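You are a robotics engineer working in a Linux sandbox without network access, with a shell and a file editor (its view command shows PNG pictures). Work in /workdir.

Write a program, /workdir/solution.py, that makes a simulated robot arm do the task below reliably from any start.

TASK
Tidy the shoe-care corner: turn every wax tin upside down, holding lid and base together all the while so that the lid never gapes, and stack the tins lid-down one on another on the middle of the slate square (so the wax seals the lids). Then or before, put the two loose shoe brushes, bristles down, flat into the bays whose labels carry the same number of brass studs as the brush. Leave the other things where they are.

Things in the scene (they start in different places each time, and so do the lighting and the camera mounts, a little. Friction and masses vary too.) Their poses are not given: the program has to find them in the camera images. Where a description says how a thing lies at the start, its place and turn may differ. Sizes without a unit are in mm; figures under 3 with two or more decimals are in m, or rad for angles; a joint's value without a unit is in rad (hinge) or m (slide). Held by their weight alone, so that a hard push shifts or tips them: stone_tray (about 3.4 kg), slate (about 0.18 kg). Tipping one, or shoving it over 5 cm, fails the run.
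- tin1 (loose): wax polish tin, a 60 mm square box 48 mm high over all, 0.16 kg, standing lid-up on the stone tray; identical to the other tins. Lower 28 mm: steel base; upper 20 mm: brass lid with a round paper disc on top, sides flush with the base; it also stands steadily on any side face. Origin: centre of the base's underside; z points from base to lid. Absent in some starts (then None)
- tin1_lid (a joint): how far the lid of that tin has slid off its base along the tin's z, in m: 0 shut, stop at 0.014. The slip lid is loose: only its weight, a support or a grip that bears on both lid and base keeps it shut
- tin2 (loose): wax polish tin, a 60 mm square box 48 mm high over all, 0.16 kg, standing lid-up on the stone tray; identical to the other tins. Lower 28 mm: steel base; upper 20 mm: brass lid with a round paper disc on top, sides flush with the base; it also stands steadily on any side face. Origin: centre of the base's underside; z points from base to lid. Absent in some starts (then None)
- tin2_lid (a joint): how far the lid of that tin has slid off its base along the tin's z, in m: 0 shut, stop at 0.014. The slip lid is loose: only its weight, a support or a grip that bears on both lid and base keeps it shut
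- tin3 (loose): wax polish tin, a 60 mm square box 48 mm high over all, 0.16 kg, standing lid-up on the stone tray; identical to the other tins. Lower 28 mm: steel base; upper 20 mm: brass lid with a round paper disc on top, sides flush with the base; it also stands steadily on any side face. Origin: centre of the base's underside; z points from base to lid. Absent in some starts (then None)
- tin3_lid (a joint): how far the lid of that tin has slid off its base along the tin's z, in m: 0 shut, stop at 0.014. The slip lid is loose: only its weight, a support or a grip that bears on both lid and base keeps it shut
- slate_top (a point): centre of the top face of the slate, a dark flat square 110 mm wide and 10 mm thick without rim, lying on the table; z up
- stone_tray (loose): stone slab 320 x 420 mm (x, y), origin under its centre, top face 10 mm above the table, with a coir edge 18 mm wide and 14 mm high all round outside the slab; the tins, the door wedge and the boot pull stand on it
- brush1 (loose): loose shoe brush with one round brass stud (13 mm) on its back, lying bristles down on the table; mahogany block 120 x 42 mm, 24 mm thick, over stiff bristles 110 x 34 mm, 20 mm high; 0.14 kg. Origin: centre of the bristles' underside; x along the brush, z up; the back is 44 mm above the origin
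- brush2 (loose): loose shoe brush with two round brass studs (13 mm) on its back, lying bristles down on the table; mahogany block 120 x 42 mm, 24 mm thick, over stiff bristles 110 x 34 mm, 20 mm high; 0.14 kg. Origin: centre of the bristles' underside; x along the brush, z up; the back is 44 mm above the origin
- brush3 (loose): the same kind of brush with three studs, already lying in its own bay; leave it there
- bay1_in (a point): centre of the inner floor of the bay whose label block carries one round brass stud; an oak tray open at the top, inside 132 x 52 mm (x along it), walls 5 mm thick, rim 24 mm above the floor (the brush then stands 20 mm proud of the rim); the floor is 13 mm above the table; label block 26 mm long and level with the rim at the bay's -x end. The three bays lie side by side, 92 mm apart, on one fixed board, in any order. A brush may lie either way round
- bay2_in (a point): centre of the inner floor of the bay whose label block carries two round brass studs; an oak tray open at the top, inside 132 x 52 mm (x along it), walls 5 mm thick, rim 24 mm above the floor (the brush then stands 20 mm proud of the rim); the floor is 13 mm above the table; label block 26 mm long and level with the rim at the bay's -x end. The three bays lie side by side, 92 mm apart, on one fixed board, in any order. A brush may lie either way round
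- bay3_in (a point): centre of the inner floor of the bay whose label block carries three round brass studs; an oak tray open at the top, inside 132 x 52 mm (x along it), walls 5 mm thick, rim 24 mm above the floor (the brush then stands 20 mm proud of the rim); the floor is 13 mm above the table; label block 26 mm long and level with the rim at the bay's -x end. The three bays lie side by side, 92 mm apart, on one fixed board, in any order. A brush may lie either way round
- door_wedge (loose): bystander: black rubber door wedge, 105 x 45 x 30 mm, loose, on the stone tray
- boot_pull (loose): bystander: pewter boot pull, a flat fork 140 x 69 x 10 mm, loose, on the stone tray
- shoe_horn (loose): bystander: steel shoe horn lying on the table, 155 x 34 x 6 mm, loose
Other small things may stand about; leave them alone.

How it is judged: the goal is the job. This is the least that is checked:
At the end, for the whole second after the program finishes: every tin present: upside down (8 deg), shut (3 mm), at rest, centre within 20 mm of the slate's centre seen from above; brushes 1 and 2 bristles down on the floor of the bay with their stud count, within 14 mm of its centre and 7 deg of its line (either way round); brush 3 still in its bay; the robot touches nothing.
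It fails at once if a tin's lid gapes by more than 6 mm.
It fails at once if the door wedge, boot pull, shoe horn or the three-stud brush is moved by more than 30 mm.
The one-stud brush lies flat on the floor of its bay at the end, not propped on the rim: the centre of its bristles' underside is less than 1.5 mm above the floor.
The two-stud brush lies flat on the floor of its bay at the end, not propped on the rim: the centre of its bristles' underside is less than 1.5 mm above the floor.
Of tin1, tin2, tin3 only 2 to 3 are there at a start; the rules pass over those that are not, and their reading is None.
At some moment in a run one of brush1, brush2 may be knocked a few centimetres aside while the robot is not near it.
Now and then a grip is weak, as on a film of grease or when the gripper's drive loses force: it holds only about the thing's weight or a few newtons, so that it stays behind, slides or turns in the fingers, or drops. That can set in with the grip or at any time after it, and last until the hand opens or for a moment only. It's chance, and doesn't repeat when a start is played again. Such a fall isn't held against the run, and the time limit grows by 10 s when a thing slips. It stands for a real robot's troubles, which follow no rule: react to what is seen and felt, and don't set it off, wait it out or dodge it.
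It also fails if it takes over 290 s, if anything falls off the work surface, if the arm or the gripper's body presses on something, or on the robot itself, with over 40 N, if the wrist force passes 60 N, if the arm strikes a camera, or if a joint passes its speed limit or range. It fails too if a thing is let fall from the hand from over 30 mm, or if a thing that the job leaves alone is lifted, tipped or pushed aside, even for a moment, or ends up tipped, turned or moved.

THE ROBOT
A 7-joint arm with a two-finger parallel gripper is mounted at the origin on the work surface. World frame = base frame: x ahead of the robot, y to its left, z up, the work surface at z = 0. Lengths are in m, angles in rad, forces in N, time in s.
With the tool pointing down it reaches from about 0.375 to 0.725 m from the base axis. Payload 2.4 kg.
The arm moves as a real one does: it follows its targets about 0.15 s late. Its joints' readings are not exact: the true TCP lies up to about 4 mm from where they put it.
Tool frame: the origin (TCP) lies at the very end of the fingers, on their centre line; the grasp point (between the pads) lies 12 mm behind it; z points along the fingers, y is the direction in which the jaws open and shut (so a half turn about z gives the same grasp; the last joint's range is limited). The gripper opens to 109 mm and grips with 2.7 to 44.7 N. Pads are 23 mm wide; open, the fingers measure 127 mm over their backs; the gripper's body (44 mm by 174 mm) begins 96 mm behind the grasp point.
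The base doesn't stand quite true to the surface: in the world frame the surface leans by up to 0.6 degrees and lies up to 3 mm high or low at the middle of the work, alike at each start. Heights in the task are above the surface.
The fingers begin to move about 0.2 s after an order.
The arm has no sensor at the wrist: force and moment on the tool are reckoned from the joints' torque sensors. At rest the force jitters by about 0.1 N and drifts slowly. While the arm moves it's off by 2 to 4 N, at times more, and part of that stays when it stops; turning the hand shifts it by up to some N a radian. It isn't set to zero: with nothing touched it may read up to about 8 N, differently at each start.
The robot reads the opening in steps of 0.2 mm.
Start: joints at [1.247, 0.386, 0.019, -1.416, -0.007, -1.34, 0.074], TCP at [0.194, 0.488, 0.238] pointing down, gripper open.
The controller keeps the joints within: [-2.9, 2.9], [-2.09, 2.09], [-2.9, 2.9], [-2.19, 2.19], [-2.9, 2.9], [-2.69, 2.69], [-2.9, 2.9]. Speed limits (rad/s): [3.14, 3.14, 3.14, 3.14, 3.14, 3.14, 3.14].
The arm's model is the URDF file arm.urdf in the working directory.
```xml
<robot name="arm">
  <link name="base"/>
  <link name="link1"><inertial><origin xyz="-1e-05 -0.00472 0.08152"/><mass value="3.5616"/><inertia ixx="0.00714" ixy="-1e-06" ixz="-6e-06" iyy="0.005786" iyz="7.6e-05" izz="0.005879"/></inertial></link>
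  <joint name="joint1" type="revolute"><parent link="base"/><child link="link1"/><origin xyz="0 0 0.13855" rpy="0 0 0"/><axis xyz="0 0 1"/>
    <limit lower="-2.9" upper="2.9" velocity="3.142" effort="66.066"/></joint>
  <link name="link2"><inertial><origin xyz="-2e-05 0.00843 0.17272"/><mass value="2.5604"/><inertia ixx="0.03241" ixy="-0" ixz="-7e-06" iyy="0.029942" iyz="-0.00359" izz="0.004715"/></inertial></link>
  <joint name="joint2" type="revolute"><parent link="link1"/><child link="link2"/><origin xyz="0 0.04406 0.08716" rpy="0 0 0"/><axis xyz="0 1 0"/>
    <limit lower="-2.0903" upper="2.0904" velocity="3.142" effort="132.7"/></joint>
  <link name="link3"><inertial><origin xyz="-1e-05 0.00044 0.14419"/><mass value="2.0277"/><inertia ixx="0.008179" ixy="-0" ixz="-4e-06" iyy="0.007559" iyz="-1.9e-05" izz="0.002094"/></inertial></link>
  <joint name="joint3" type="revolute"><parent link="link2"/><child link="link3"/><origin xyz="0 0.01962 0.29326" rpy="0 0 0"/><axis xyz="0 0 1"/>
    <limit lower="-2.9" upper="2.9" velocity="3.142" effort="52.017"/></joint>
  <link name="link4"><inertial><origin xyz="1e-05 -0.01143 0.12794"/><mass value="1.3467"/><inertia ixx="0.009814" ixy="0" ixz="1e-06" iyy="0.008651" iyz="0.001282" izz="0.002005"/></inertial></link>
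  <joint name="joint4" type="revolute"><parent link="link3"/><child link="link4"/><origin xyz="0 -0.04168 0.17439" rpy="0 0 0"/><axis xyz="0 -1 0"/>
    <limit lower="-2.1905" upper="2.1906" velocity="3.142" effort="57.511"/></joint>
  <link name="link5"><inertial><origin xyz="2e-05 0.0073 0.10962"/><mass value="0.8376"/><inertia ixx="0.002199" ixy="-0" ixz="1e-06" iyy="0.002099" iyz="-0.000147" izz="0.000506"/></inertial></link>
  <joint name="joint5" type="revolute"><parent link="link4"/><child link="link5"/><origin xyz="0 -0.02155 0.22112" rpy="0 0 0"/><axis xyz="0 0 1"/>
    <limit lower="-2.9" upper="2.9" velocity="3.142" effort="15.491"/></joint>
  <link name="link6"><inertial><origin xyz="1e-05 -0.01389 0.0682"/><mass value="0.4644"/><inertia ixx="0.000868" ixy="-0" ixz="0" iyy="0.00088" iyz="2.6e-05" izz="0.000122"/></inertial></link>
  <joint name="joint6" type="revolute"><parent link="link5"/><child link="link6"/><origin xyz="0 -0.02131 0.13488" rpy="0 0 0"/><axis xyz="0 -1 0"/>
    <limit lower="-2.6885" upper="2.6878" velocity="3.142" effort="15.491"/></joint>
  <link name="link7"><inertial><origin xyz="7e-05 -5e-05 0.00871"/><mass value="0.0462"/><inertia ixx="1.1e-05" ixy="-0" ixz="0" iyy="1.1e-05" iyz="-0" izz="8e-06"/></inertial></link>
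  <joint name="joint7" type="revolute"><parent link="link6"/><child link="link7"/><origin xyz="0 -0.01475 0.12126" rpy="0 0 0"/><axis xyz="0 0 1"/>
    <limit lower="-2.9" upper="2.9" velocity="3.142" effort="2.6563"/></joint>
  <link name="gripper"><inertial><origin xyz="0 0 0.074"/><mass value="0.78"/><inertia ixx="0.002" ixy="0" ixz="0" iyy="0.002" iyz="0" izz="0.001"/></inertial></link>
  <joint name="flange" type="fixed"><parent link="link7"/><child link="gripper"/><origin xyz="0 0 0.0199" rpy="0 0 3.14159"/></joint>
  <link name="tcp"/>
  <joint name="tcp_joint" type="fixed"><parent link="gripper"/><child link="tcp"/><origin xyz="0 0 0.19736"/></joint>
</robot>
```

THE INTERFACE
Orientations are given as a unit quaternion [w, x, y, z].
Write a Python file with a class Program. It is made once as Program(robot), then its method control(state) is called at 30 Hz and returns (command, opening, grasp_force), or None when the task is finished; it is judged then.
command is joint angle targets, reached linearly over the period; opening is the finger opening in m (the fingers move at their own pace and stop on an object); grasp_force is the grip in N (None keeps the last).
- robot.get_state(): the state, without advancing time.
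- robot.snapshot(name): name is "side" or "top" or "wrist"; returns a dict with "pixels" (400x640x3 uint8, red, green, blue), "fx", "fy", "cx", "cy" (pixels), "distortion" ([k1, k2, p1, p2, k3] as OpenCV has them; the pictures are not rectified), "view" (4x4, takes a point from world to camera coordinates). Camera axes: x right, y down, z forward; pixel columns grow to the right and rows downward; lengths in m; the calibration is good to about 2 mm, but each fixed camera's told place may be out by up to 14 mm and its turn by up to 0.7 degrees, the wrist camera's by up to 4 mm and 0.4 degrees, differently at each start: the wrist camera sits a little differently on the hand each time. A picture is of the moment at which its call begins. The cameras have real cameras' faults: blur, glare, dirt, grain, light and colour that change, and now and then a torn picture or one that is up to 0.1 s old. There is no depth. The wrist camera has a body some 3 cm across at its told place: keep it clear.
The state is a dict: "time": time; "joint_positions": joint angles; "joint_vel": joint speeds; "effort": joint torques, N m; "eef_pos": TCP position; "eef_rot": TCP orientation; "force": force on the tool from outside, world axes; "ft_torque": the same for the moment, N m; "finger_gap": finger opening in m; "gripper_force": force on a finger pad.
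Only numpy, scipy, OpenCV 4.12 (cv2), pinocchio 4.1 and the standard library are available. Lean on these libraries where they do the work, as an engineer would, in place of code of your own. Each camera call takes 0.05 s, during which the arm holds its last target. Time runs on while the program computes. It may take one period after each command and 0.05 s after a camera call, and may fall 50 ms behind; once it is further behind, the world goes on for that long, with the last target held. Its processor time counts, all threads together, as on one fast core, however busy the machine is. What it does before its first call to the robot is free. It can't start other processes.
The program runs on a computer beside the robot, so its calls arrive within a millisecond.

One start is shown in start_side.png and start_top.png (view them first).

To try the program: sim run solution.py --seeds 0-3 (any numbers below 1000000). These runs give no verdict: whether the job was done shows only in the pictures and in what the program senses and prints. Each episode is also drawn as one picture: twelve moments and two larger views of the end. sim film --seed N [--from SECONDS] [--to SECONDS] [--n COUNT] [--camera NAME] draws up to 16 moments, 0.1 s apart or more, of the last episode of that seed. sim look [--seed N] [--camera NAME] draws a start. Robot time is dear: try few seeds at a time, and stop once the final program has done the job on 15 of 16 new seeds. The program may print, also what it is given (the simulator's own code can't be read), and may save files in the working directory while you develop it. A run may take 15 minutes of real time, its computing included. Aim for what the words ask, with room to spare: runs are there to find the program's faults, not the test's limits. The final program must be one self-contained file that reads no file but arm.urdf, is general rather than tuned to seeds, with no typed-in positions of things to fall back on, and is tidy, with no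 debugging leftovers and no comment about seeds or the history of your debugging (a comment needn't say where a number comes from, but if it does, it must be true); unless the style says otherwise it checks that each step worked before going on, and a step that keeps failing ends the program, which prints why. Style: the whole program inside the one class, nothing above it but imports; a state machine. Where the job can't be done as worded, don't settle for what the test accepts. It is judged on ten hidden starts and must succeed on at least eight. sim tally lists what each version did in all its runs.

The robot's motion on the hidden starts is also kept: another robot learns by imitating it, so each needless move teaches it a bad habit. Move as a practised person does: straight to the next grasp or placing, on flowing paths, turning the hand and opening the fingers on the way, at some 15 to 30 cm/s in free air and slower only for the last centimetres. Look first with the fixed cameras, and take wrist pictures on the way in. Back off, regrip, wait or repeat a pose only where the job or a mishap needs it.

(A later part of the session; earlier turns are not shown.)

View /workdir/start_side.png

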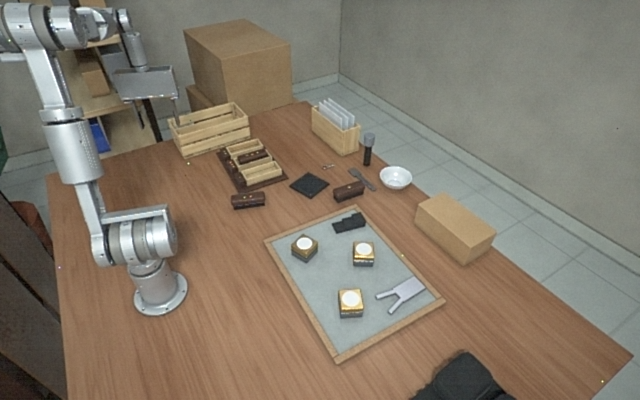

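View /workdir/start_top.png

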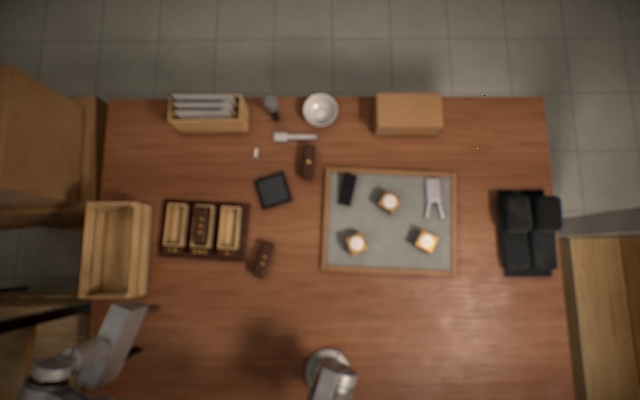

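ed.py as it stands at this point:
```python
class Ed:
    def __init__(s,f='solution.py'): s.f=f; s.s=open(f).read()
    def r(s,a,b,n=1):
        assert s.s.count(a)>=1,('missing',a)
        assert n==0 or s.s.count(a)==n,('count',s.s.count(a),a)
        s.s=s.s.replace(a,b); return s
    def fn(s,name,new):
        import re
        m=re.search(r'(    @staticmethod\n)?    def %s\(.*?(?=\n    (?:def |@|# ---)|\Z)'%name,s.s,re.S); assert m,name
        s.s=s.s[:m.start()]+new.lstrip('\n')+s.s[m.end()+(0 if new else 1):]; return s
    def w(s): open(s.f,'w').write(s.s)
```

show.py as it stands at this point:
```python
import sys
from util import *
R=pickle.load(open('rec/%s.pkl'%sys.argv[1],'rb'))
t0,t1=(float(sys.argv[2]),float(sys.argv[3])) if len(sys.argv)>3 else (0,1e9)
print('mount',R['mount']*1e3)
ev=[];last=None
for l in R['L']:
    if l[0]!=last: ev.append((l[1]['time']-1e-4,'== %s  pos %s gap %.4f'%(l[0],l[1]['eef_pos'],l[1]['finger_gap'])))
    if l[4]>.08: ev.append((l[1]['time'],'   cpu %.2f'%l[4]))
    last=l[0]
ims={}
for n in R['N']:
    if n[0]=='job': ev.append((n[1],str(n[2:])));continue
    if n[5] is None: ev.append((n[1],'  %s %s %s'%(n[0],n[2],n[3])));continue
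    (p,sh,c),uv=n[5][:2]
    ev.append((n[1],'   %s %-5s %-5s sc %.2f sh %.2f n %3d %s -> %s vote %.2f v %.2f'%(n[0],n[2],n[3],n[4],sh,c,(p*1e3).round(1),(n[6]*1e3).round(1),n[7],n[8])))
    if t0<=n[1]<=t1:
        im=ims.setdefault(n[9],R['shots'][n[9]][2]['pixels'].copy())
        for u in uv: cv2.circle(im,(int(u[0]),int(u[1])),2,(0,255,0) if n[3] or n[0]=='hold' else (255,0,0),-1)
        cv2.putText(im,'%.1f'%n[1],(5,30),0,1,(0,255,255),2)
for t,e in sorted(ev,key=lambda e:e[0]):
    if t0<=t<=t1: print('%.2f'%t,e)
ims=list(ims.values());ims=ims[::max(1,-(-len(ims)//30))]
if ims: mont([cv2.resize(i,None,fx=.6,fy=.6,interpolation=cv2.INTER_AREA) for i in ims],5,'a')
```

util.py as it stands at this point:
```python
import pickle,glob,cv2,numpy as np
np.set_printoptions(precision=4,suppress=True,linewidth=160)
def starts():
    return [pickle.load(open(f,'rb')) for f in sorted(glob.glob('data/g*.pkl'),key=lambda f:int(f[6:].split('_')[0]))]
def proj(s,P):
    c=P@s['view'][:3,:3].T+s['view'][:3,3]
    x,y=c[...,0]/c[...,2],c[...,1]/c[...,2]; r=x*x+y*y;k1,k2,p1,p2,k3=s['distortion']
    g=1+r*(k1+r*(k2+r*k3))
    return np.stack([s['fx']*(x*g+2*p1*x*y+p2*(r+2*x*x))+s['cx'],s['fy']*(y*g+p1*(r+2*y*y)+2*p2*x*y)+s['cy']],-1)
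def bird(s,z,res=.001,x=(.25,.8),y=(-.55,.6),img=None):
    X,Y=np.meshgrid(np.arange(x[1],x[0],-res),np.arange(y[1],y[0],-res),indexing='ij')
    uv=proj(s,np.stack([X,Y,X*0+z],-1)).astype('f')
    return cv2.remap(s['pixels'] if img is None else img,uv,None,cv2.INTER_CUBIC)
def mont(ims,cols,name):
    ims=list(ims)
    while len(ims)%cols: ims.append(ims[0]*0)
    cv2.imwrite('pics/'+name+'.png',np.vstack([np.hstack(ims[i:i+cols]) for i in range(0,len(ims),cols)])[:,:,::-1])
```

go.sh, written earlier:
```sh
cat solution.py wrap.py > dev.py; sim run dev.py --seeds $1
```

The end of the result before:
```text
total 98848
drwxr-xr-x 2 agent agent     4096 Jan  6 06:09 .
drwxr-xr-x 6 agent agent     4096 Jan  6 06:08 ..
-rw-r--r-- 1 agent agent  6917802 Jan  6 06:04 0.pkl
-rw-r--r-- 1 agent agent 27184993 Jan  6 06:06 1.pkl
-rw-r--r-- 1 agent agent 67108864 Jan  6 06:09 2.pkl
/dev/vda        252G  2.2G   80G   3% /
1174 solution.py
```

```bash
cd /workdir; python3 - <<'E'
from ed import Ed
Ed('wrap.py').r("shots=s.robot.shots,","shots=[(n,t,dict(d,pixels=cv2.imencode('.jpg',d['pixels'],[1,96,cv2.IMWRITE_JPEG_SAMPLING_FACTOR,cv2.IMWRITE_JPEG_SAMPLING_FACTOR_444])[1])) for n,t,d in s.robot.shots],").r("f='rec/%d.pkl'%len(_os.listdir('rec'))","f='rec/%d_%d.pkl'%(len(_os.listdir('rec')),_tm.time_ns()//1000%97)").w()
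Ed('show.py').r("R['shots'][n[9]][2]['pixels'].copy()","cv2.imdecode(R['shots'][n[9]][2]['pixels'],1)").r("open('rec/%s.pkl'%sys.argv[1],'rb')","open(glob.glob('rec/%s_*.pkl'%sys.argv[1])[0],'rb')").w()
E
sh go.sh 9; python3 show.py 3;python3 show.py 3 15 27 >/dev/null
```

View /workdir/pics/a.png

```text
seed 9: ran (27.97 s, 1.4 s of it while the program computed)
  peaks (forces smoothed over 0.04 s; joint_speed as a share of its limit): {'wrist_N': 7.86, 'joint_speed': 0.69}
  printed:
    25.2 s: the tin is not seen in its place.
    Stopped: a tin can't be found again.
    rec/3_20.pkl
seed 9 drawn, picture: /workdir/pics/film_17_9.png
1 run
mount [-0.4061  1.7546 -1.6846]
0.00    cpu 1.62
0.00 ('brush', 'bay', array([0.56 , 0.082, 0.   , 0.   ]), array([0., 3., 0.]))
2.48    sight board False sc 0.29 sh 0.65 n  20 [499.1 394.1   0.   43.5] -> [497.5 397.5   0.   52.4] vote 0.00 v 0.24
2.70    sight board False sc 0.36 sh 0.76 n  50 [500.3 394.   -0.1  -3.5] -> [497.5 397.5   0.   52.4] vote 0.00 v 0.26
2.92    sight board True  sc 0.38 sh 0.89 n  97 [498.5 396.2  -0.3  37.3] -> [498.5 396.2  -0.3  37.3] vote -0.92 v 0.29
3.13    sight board True  sc 0.46 sh 0.76 n 144 [497.8 395.9  -0.1  35.2] -> [498.1 396.   -0.2  36.2] vote -1.74 v 0.29
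3.35    sight board True  sc 0.51 sh 0.69 n 193 [498.7 386.1  -1.4  21.8] -> [498.1 396.   -0.2  36.2] vote -1.74 v 0.33
3.35    sight slate True  sc 0.74 sh 0.93 n  92 [475.4 181.1   0.1 218.7] -> [475.4 181.1   0.1 218.7] vote 0.00 v 0.33
3.57    sight board True  sc 0.44 sh 0.86 n 144 [501.2 397.2   0.7  10.4] -> [499.3 396.5   0.1  26.7] vote -1.99 v 0.30
3.57    sight slate True  sc 0.67 sh 0.98 n  62 [476.8 177.3   0.6 231.6] -> [476.8 177.3   0.6 231.6] vote 0.00 v 0.30
3.78    sight brush True  sc 0.60 sh 0.74 n  65 [ 563.1   72.6   -0.2 -105.7] -> [ 563.1   72.6   -0.2 -105.7] vote -0.69 v 0.29
3.78    sight board True  sc 0.36 sh 0.85 n  87 [502.9 398.2   0.6   7.3] -> [499.3 396.5   0.1  26.7] vote -1.99 v 0.29
4.00    sight brush True  sc 0.58 sh 0.67 n  72 [563.3  73.4  -0.2 -50.9] -> [563.2  73.1  -0.2 -77. ] vote -1.42 v 0.27
4.00    sight slate True  sc 0.85 sh 0.98 n  65 [477.1 175.9   1.  230.1] -> [477.  176.5   0.8 230.8] vote 0.00 v 0.27
4.22    sight brush True  sc 0.56 sh 0.70 n  69 [563.   73.2  -0.1 -20. ] -> [563.1  73.1  -0.2 -54.7] vote -2.14 v 0.24
4.22    sight slate True  sc 0.59 sh 0.90 n  77 [478.5 174.8   1.  240.9] -> [477.6 175.8   0.9 234.9] vote 0.00 v 0.24
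4.40    sight brush True  sc 0.63 sh 0.90 n  72 [562.8  73.2  -0.1 -28.2] -> [563.   73.1  -0.1 -44.2] vote -2.92 v 0.17
4.40    sight slate True  sc 0.39 sh 0.88 n  65 [479.2 173.3   0.9 238. ] -> [478.5 174.4   0.9 236.9] vote 0.00 v 0.17
4.62    sight brush True  sc 0.65 sh 0.96 n  72 [562.3  73.1  -0.1 -22.2] -> [562.8  73.1  -0.1 -37.1] vote -3.67 v 0.16
4.62    sight slate True  sc 0.27 sh 0.76 n  34 [479.6 172.4   0.8 256.6] -> [479.2 173.3   0.9 246.5] vote 0.00 v 0.16
5.10 == grasp  pos [0.563  0.0727 0.0346] gap 0.0679
5.60 == carry  pos [0.563  0.0728 0.03  ] gap 0.0418
5.70    hold brush False sc 0.00 sh 0.92 n  48 [-0.7 -0.2  7.1] -> [0. 0. 0.] vote 0.00 v 0.00
5.70    sight board False sc 0.00 sh 0.00 n   0 [478.3 375.5   0.1  26.7] -> [499.3 396.5   0.1  26.7] vote -1.99 v 0.00
6.02    hold brush False sc 0.00 sh 0.92 n  48 [-0.5 -0.5  8. ] -> [0. 0. 0.] vote 0.00 v 0.00
6.02    sight board False sc 0.00 sh 0.00 n   0 [508.3 411.5   0.1  26.7] -> [499.3 396.5   0.1  26.7] vote -1.99 v 0.16
6.33    hold brush False sc 0.00 sh 0.92 n  48 [-0.2 -0.8  9.9] -> [0. 0. 0.] vote 0.00 v 0.00
6.33    sight board False sc 0.04 sh 0.00 n   0 [499.3 375.5   0.1  26.7] -> [499.3 396.5   0.1  26.7] vote -1.99 v 0.22
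6.65    hold brush False sc 0.00 sh 0.92 n  48 [-0.4 -0.6  7.2] -> [0. 0. 0.] vote 0.00 v 0.00
6.65    sight board False sc 0.13 sh 0.75 n  24 [503.7 387.   -0.2  21.8] -> [499.3 396.5   0.1  26.7] vote -1.99 v 0.27
6.97    hold brush False sc 0.00 sh 0.92 n  48 [-0.3 -0.6  8.7] -> [0. 0. 0.] vote 0.00 v 0.00
6.97    sight board False sc 0.20 sh 0.65 n  57 [500.3 395.2   0.2  19.7] -> [499.3 396.5   0.1  26.7] vote -1.99 v 0.19
7.95 == release  pos [0.503  0.3031 0.0424] gap 0.0418
8.32 == approach  pos [0.5026 0.3039 0.042 ] gap 0.0602
8.32    sight board False sc 0.14 sh 0.91 n  65 [499.2 392.2   1.1  15. ] -> [499.3 396.5   0.1  26.7] vote -1.99 v 0.00
8.32    sight brush True  sc 0.63 sh 0.88 n  59 [502.2 302.7  12.8  34.8] -> [502.2 302.7  12.8  34.8] vote -4.38 v 0.00
8.32 ('brush', 'bay', array([0.295, 0.338, 0.   , 0.   ]), array([0., 2., 0.]))
8.40    sight board False sc 0.25 sh 0.88 n  67 [499.2 392.3   1.1  14.8] -> [499.3 396.5   0.1  26.7] vote -1.99 v 0.01
8.62    sight board False sc 0.24 sh 0.95 n  75 [499.3 392.5   0.3  15.5] -> [499.3 396.5   0.1  26.7] vote -1.99 v 0.09
8.83    sight board True  sc 0.26 sh 0.90 n  96 [499.6 392.5  -0.6  15.5] -> [499.3 396.5   0.1  26.7] vote -1.99 v 0.21
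8.83    sight slate True  sc 0.46 sh 0.90 n  62 [477.4 176.    0.9 248.5] -> [479.2 173.3   0.9 246.5] vote 0.00 v 0.21
9.05    sight board True  sc 0.31 sh 0.77 n 115 [498.9 393.1   0.5  15.1] -> [499.3 392.8  -0.2  15.4] vote -2.46 v 0.25
9.05    sight slate True  sc 0.52 sh 0.73 n  71 [475.7 176.8   0.9 240.5] -> [479.2 173.3   0.9 246.5] vote 0.00 v 0.25
9.27    sight board True  sc 0.33 sh 0.86 n  86 [498.8 393.2  -0.   22.2] -> [499.2 392.9  -0.1  17.3] vote -2.90 v 0.26
9.27    sight slate True  sc 0.47 sh 0.56 n  41 [472.6 177.2   0.9 238.2] -> [479.2 173.3   0.9 246.5] vote 0.00 v 0.26
9.48    sight brush True  sc 0.57 sh 0.87 n  47 [295.9 340.5  -0.1  14.5] -> [295.9 340.5  -0.1  14.5] vote 0.60 v 0.26
9.48    sight board False sc 0.28 sh 0.68 n  41 [498.9 395.   -0.1  44.2] -> [499.2 392.9  -0.1  17.3] vote -2.90 v 0.26
9.70    sight brush True  sc 0.65 sh 0.93 n  56 [294.3 340.8  -0.2  14.9] -> [294.9 340.7  -0.2  14.7] vote 1.28 v 0.19
9.82    sight brush True  sc 0.66 sh 0.96 n  56 [293.5 340.9  -0.4  19.6] -> [294.1 340.8  -0.3  17.5] vote 2.00 v 0.11
10.03    sight brush True  sc 0.64 sh 0.91 n  56 [293.  340.6  -0.4  19.1] -> [293.8 340.8  -0.3  18. ] vote 2.72 v 0.15
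10.48 == grasp  pos [0.2938 0.3422 0.0369] gap 0.0679
10.98 == carry  pos [0.2939 0.3408 0.0298] gap 0.0418
11.08    hold brush False sc 0.00 sh 0.81 n  32 [-1.3  1.3  3.8] -> [0. 0. 0.] vote 0.00 v 0.00
11.08    sight board False sc 0.00 sh 0.00 n   0 [502.2 389.9  -0.1  17.3] -> [499.2 392.9  -0.1  17.3] vote -2.90 v 0.00
11.40    hold brush False sc 0.00 sh 0.81 n  32 [-1.1  0.5 -2.1] -> [0. 0. 0.] vote 0.00 v 0.00
11.40    sight board False sc 0.01 sh 0.00 n   0 [490.2 386.9  -0.1  17.3] -> [499.2 392.9  -0.1  17.3] vote -2.90 v 0.17
11.72    hold brush False sc 0.00 sh 0.84 n  32 [-1.2  0.9  1.5] -> [0. 0. 0.] vote 0.00 v 0.00
11.72    sight board False sc 0.21 sh 0.00 n   0 [496.2 389.9  -0.1  17.3] -> [499.2 392.9  -0.1  17.3] vote -2.90 v 0.23
12.03    hold brush False sc 0.00 sh 0.88 n  32 [-1.3  1.4  3.3] -> [0. 0. 0.] vote 0.00 v 0.00
12.03    sight board False sc 0.23 sh 0.68 n  79 [497.6 393.9   0.2  45.6] -> [499.2 392.9  -0.1  17.3] vote -2.90 v 0.28
12.35    hold brush False sc 0.00 sh 0.88 n  32 [-1.2  1.1  2.8] -> [0. 0. 0.] vote 0.00 v 0.00
12.35    sight board True  sc 0.28 sh 0.70 n 111 [499.1 393.    1.6  33.4] -> [499.1 392.9   0.4  22.2] vote -2.90 v 0.20
13.17 == release  pos [0.4975 0.4851 0.0442] gap 0.0418
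13.53 == approach  pos [0.4974 0.4846 0.0437] gap 0.0602
13.53    sight board False sc 0.07 sh 0.90 n  79 [498.2 393.    1.   13.4] -> [499.1 392.9   0.4  22.2] vote -2.90 v 0.01
13.53    sight brush True  sc 0.58 sh 0.77 n  43 [497.  484.7  14.6  42.6] -> [497.  484.7  14.6  42.6] vote 3.44 v 0.01
13.53 ('tin', 'spot', array([ 0.457, -0.166,  0.034,  1.047]), array([-120., -110.,   50.]))
13.62    sight board False sc 0.12 sh 0.89 n  84 [498.3 392.9   1.1  14.7] -> [499.1 392.9   0.4  22.2] vote -2.90 v 0.01
13.83    sight board False sc 0.14 sh 0.92 n  90 [498.5 393.    0.8  13.9] -> [499.1 392.9   0.4  22.2] vote -2.90 v 0.08
14.05    sight board False sc 0.19 sh 0.88 n 118 [499.1 392.6   1.6  16.5] -> [499.1 392.9   0.4  22.2] vote -2.90 v 0.22
14.27    sight board True  sc 0.31 sh 0.77 n 181 [499.3 392.    1.6  11. ] -> [499.2 392.7   0.7  19.7] vote -2.90 v 0.20
14.48    sight board True  sc 0.33 sh 0.71 n 206 [499.3 388.9   0.6   6.5] -> [499.2 392.6   0.8  19.3] vote -3.11 v 0.23
14.70    sight board True  sc 0.36 sh 0.71 n 177 [500.3 386.8   0.5  -1.4] -> [499.2 392.6   0.8  19.3] vote -3.11 v 0.30
14.92    sight board True  sc 0.28 sh 0.82 n 104 [501.  386.1   0.6   1.7] -> [499.2 392.6   0.8  19.3] vote -3.11 v 0.31
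14.92    sight slate True  sc 0.70 sh 0.92 n  39 [473.2 178.4   1.3 216.9] -> [479.2 173.3   0.9 246.5] vote 0.00 v 0.31
15.13    sight board False sc 0.12 sh 0.72 n  39 [515.4 385.7   0.6 -47.2] -> [499.2 392.6   0.8  19.3] vote -3.11 v 0.31
15.13    sight slate True  sc 0.71 sh 0.95 n  39 [472.7 176.9   1.3 238.3] -> [479.2 173.3   0.9 246.5] vote 0.00 v 0.31
15.35    sight slate False sc 0.65 sh 1.00 n  22 [474.2 175.6   0.8 238.4] -> [479.2 173.3   0.9 246.5] vote 0.00 v 0.32
15.87    sight tin   True  sc 0.44 sh 0.66 n 107 [ 455.9 -178.3   34.2 1235. ] -> [ 455.9 -178.3   34.2 1235. ] vote 0.00 v 0.26
16.08    sight tin   True  sc 0.49 sh 0.66 n  92 [ 455.2 -173.5   34.  1046. ] -> [ 455.2 -173.5   34.  1046. ] vote 0.00 v 0.20
16.30    sight tin   True  sc 0.54 sh 0.71 n  92 [ 455.6 -173.3   33.5  996.1] -> [ 455.4 -173.4   33.7 1017.2] vote 0.00 v 0.17
16.52    sight tin   True  sc 0.55 sh 0.90 n  92 [ 455.6 -173.6   33.   999.9] -> [ 455.5 -173.5   33.4 1010.1] vote 0.00 v 0.16
16.73    sight tin   True  sc 0.58 sh 0.96 n  92 [ 455.4 -173.9   32.6  994.8] -> [ 455.5 -173.6   33.2 1005.8] vote 0.00 v 0.18
17.18 == grasp  pos [ 0.4556 -0.1736  0.0363] gap 0.0859
17.68 == carry  pos [ 0.4521 -0.1793  0.0283] gap 0.0600
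17.78    hold tin   False sc 0.00 sh 0.95 n  43 [ -1.9   1.6 -45.6] -> [0. 0. 0.] vote 0.00 v 0.00
18.10    hold tin   False sc 0.00 sh 0.95 n  43 [ -2.    1.7 -47.9] -> [0. 0. 0.] vote 0.00 v 0.00
18.42    hold tin   False sc 0.00 sh 0.93 n  43 [ -2.7   3.3 -70.1] -> [0. 0. 0.] vote 0.00 v 0.00
18.73    hold tin   False sc 0.00 sh 1.00 n  43 [ -2.2   2.3 -58.8] -> [0. 0. 0.] vote 0.00 v 0.00
19.05    hold tin   False sc 0.00 sh 1.00 n  43 [ -1.3   1.2 -38.3] -> [0. 0. 0.] vote 0.00 v 0.00
19.67 == release  pos [ 0.4558 -0.1624  0.034 ] gap 0.0600
20.00 == approach  pos [ 0.4578 -0.161   0.0338] gap 0.0736
20.00 ('tin', 'stack', array([ 0.454, -0.167,  0.041, -1.918]), array([-110.,  -76.,   50.]))
21.40    sight tin   True  sc 0.59 sh 0.72 n  40 [  456.8  -162.6    40.4 -1920.1] -> [  456.8  -162.6    40.4 -1920.1] vote 0.00 v 0.01
21.72 == grasp  pos [ 0.4526 -0.1662  0.029 ] gap 0.0859
22.22 == carry  pos [ 0.4533 -0.1718  0.0323] gap 0.0600
22.32    hold tin   False sc 0.00 sh 0.61 n  38 [ 1.6 -0.6 31.2] -> [0. 0. 0.] vote 0.00 v 0.00
22.63    hold tin   False sc 0.00 sh 0.63 n  38 [ 0.4 -0.9 31.2] -> [0. 0. 0.] vote 0.00 v 0.00
22.95    hold tin   False sc 0.00 sh 0.63 n  38 [ 0.2 -0.8 26.6] -> [0. 0. 0.] vote 0.00 v 0.00
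23.27    hold tin   False sc 0.00 sh 0.61 n  38 [ 0.2 -1.  29.8] -> [0. 0. 0.] vote 0.00 v 0.00
23.58    hold tin   False sc 0.00 sh 0.74 n  38 [ -0.8   2.8 -41.9] -> [0. 0. 0.] vote 0.00 v 0.00
23.90    hold tin   False sc 0.00 sh 0.89 n  38 [ -0.3   2.5 -34.4] -> [0. 0. 0.] vote 0.00 v 0.00
24.72 == release  pos [0.4774 0.1807 0.0286] gap 0.0598
25.08    sight tin   False sc 0.21 sh 0.69 n  54 [ 477.9  174.5   35.5 1840.8] -> [ 479.4  172.8   38.4 1818.3] vote 0.00 v 0.01
25.17    sight tin   False sc 0.23 sh 0.25 n  53 [ 483.7  136.3   37.6 1818.6] -> [ 479.4  172.8   38.4 1818.3] vote 0.00 v 0.00
25.25 == recover  pos [0.4773 0.1811 0.0279] gap 0.0857
25.25    sight tin   False sc 0.24 sh 0.31 n  55 [ 483.7  136.5   37.3 1815.3] -> [ 479.4  172.8   38.4 1818.3] vote 0.00 v 0.00
```

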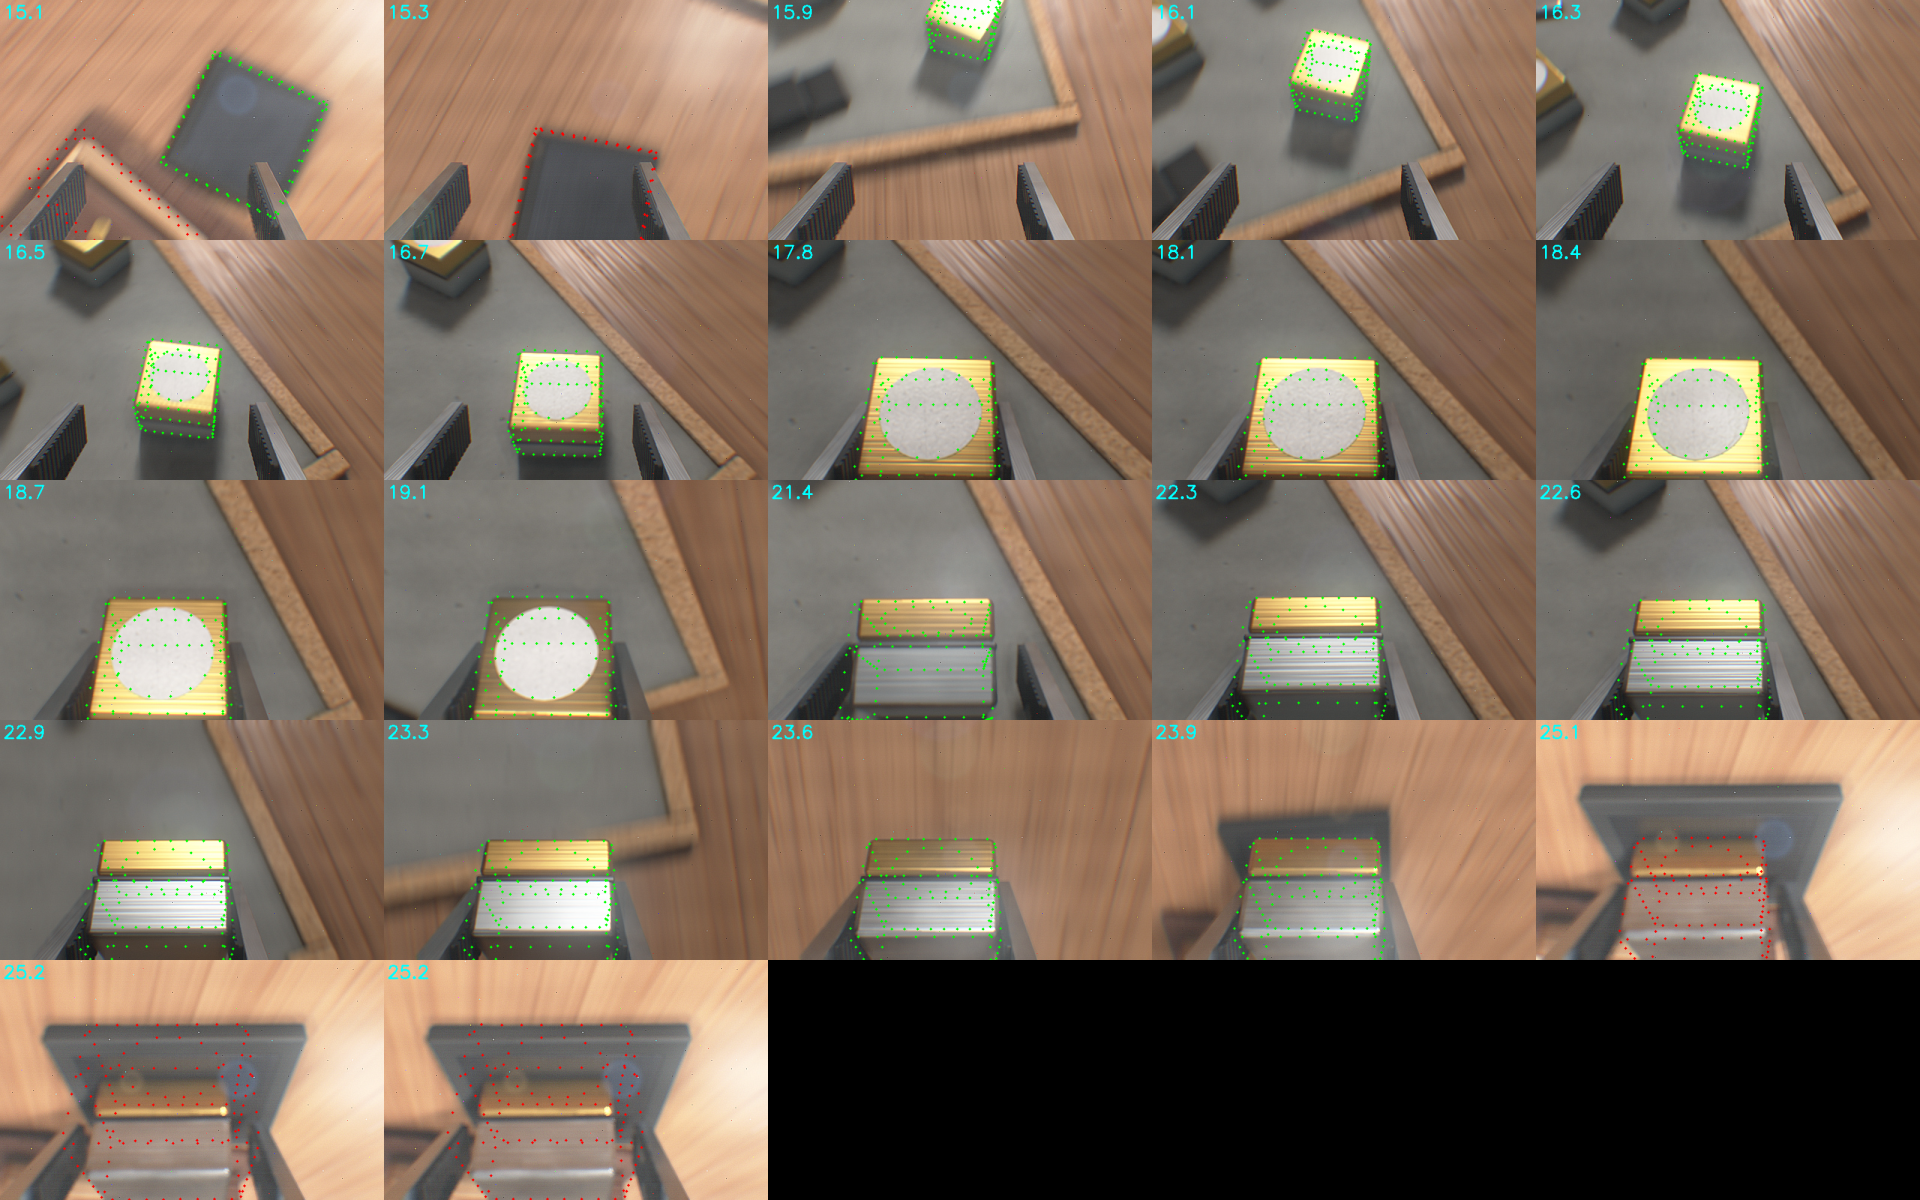

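```bash
cd /workdir; python3 -c "
from util import *
R=pickle.load(open(glob.glob('rec/3_*')[0],'rb'))
ims=[]
for n in R['N']:
  if n[0]!='job' and any(abs(n[1]-t)<.03 for t in (16.73,19.05,21.4,22.32,23.9,25.08)) and n[2]=='tin':
    im=cv2.imdecode(R['shots'][n[9]][2]['pixels'],1);im=cv2.resize(im,None,fx=2,fy=2,interpolation=cv2.INTER_CUBIC)
    for u in n[5][1]: cv2.circle(im,(int(u[0]*2+.5),int(u[1]*2+.5)),2,(0,255,0),-1)
    ims.append(im[300:,240:880])
mont(ims,3,'a')"
```

View /workdir/pics/a.png

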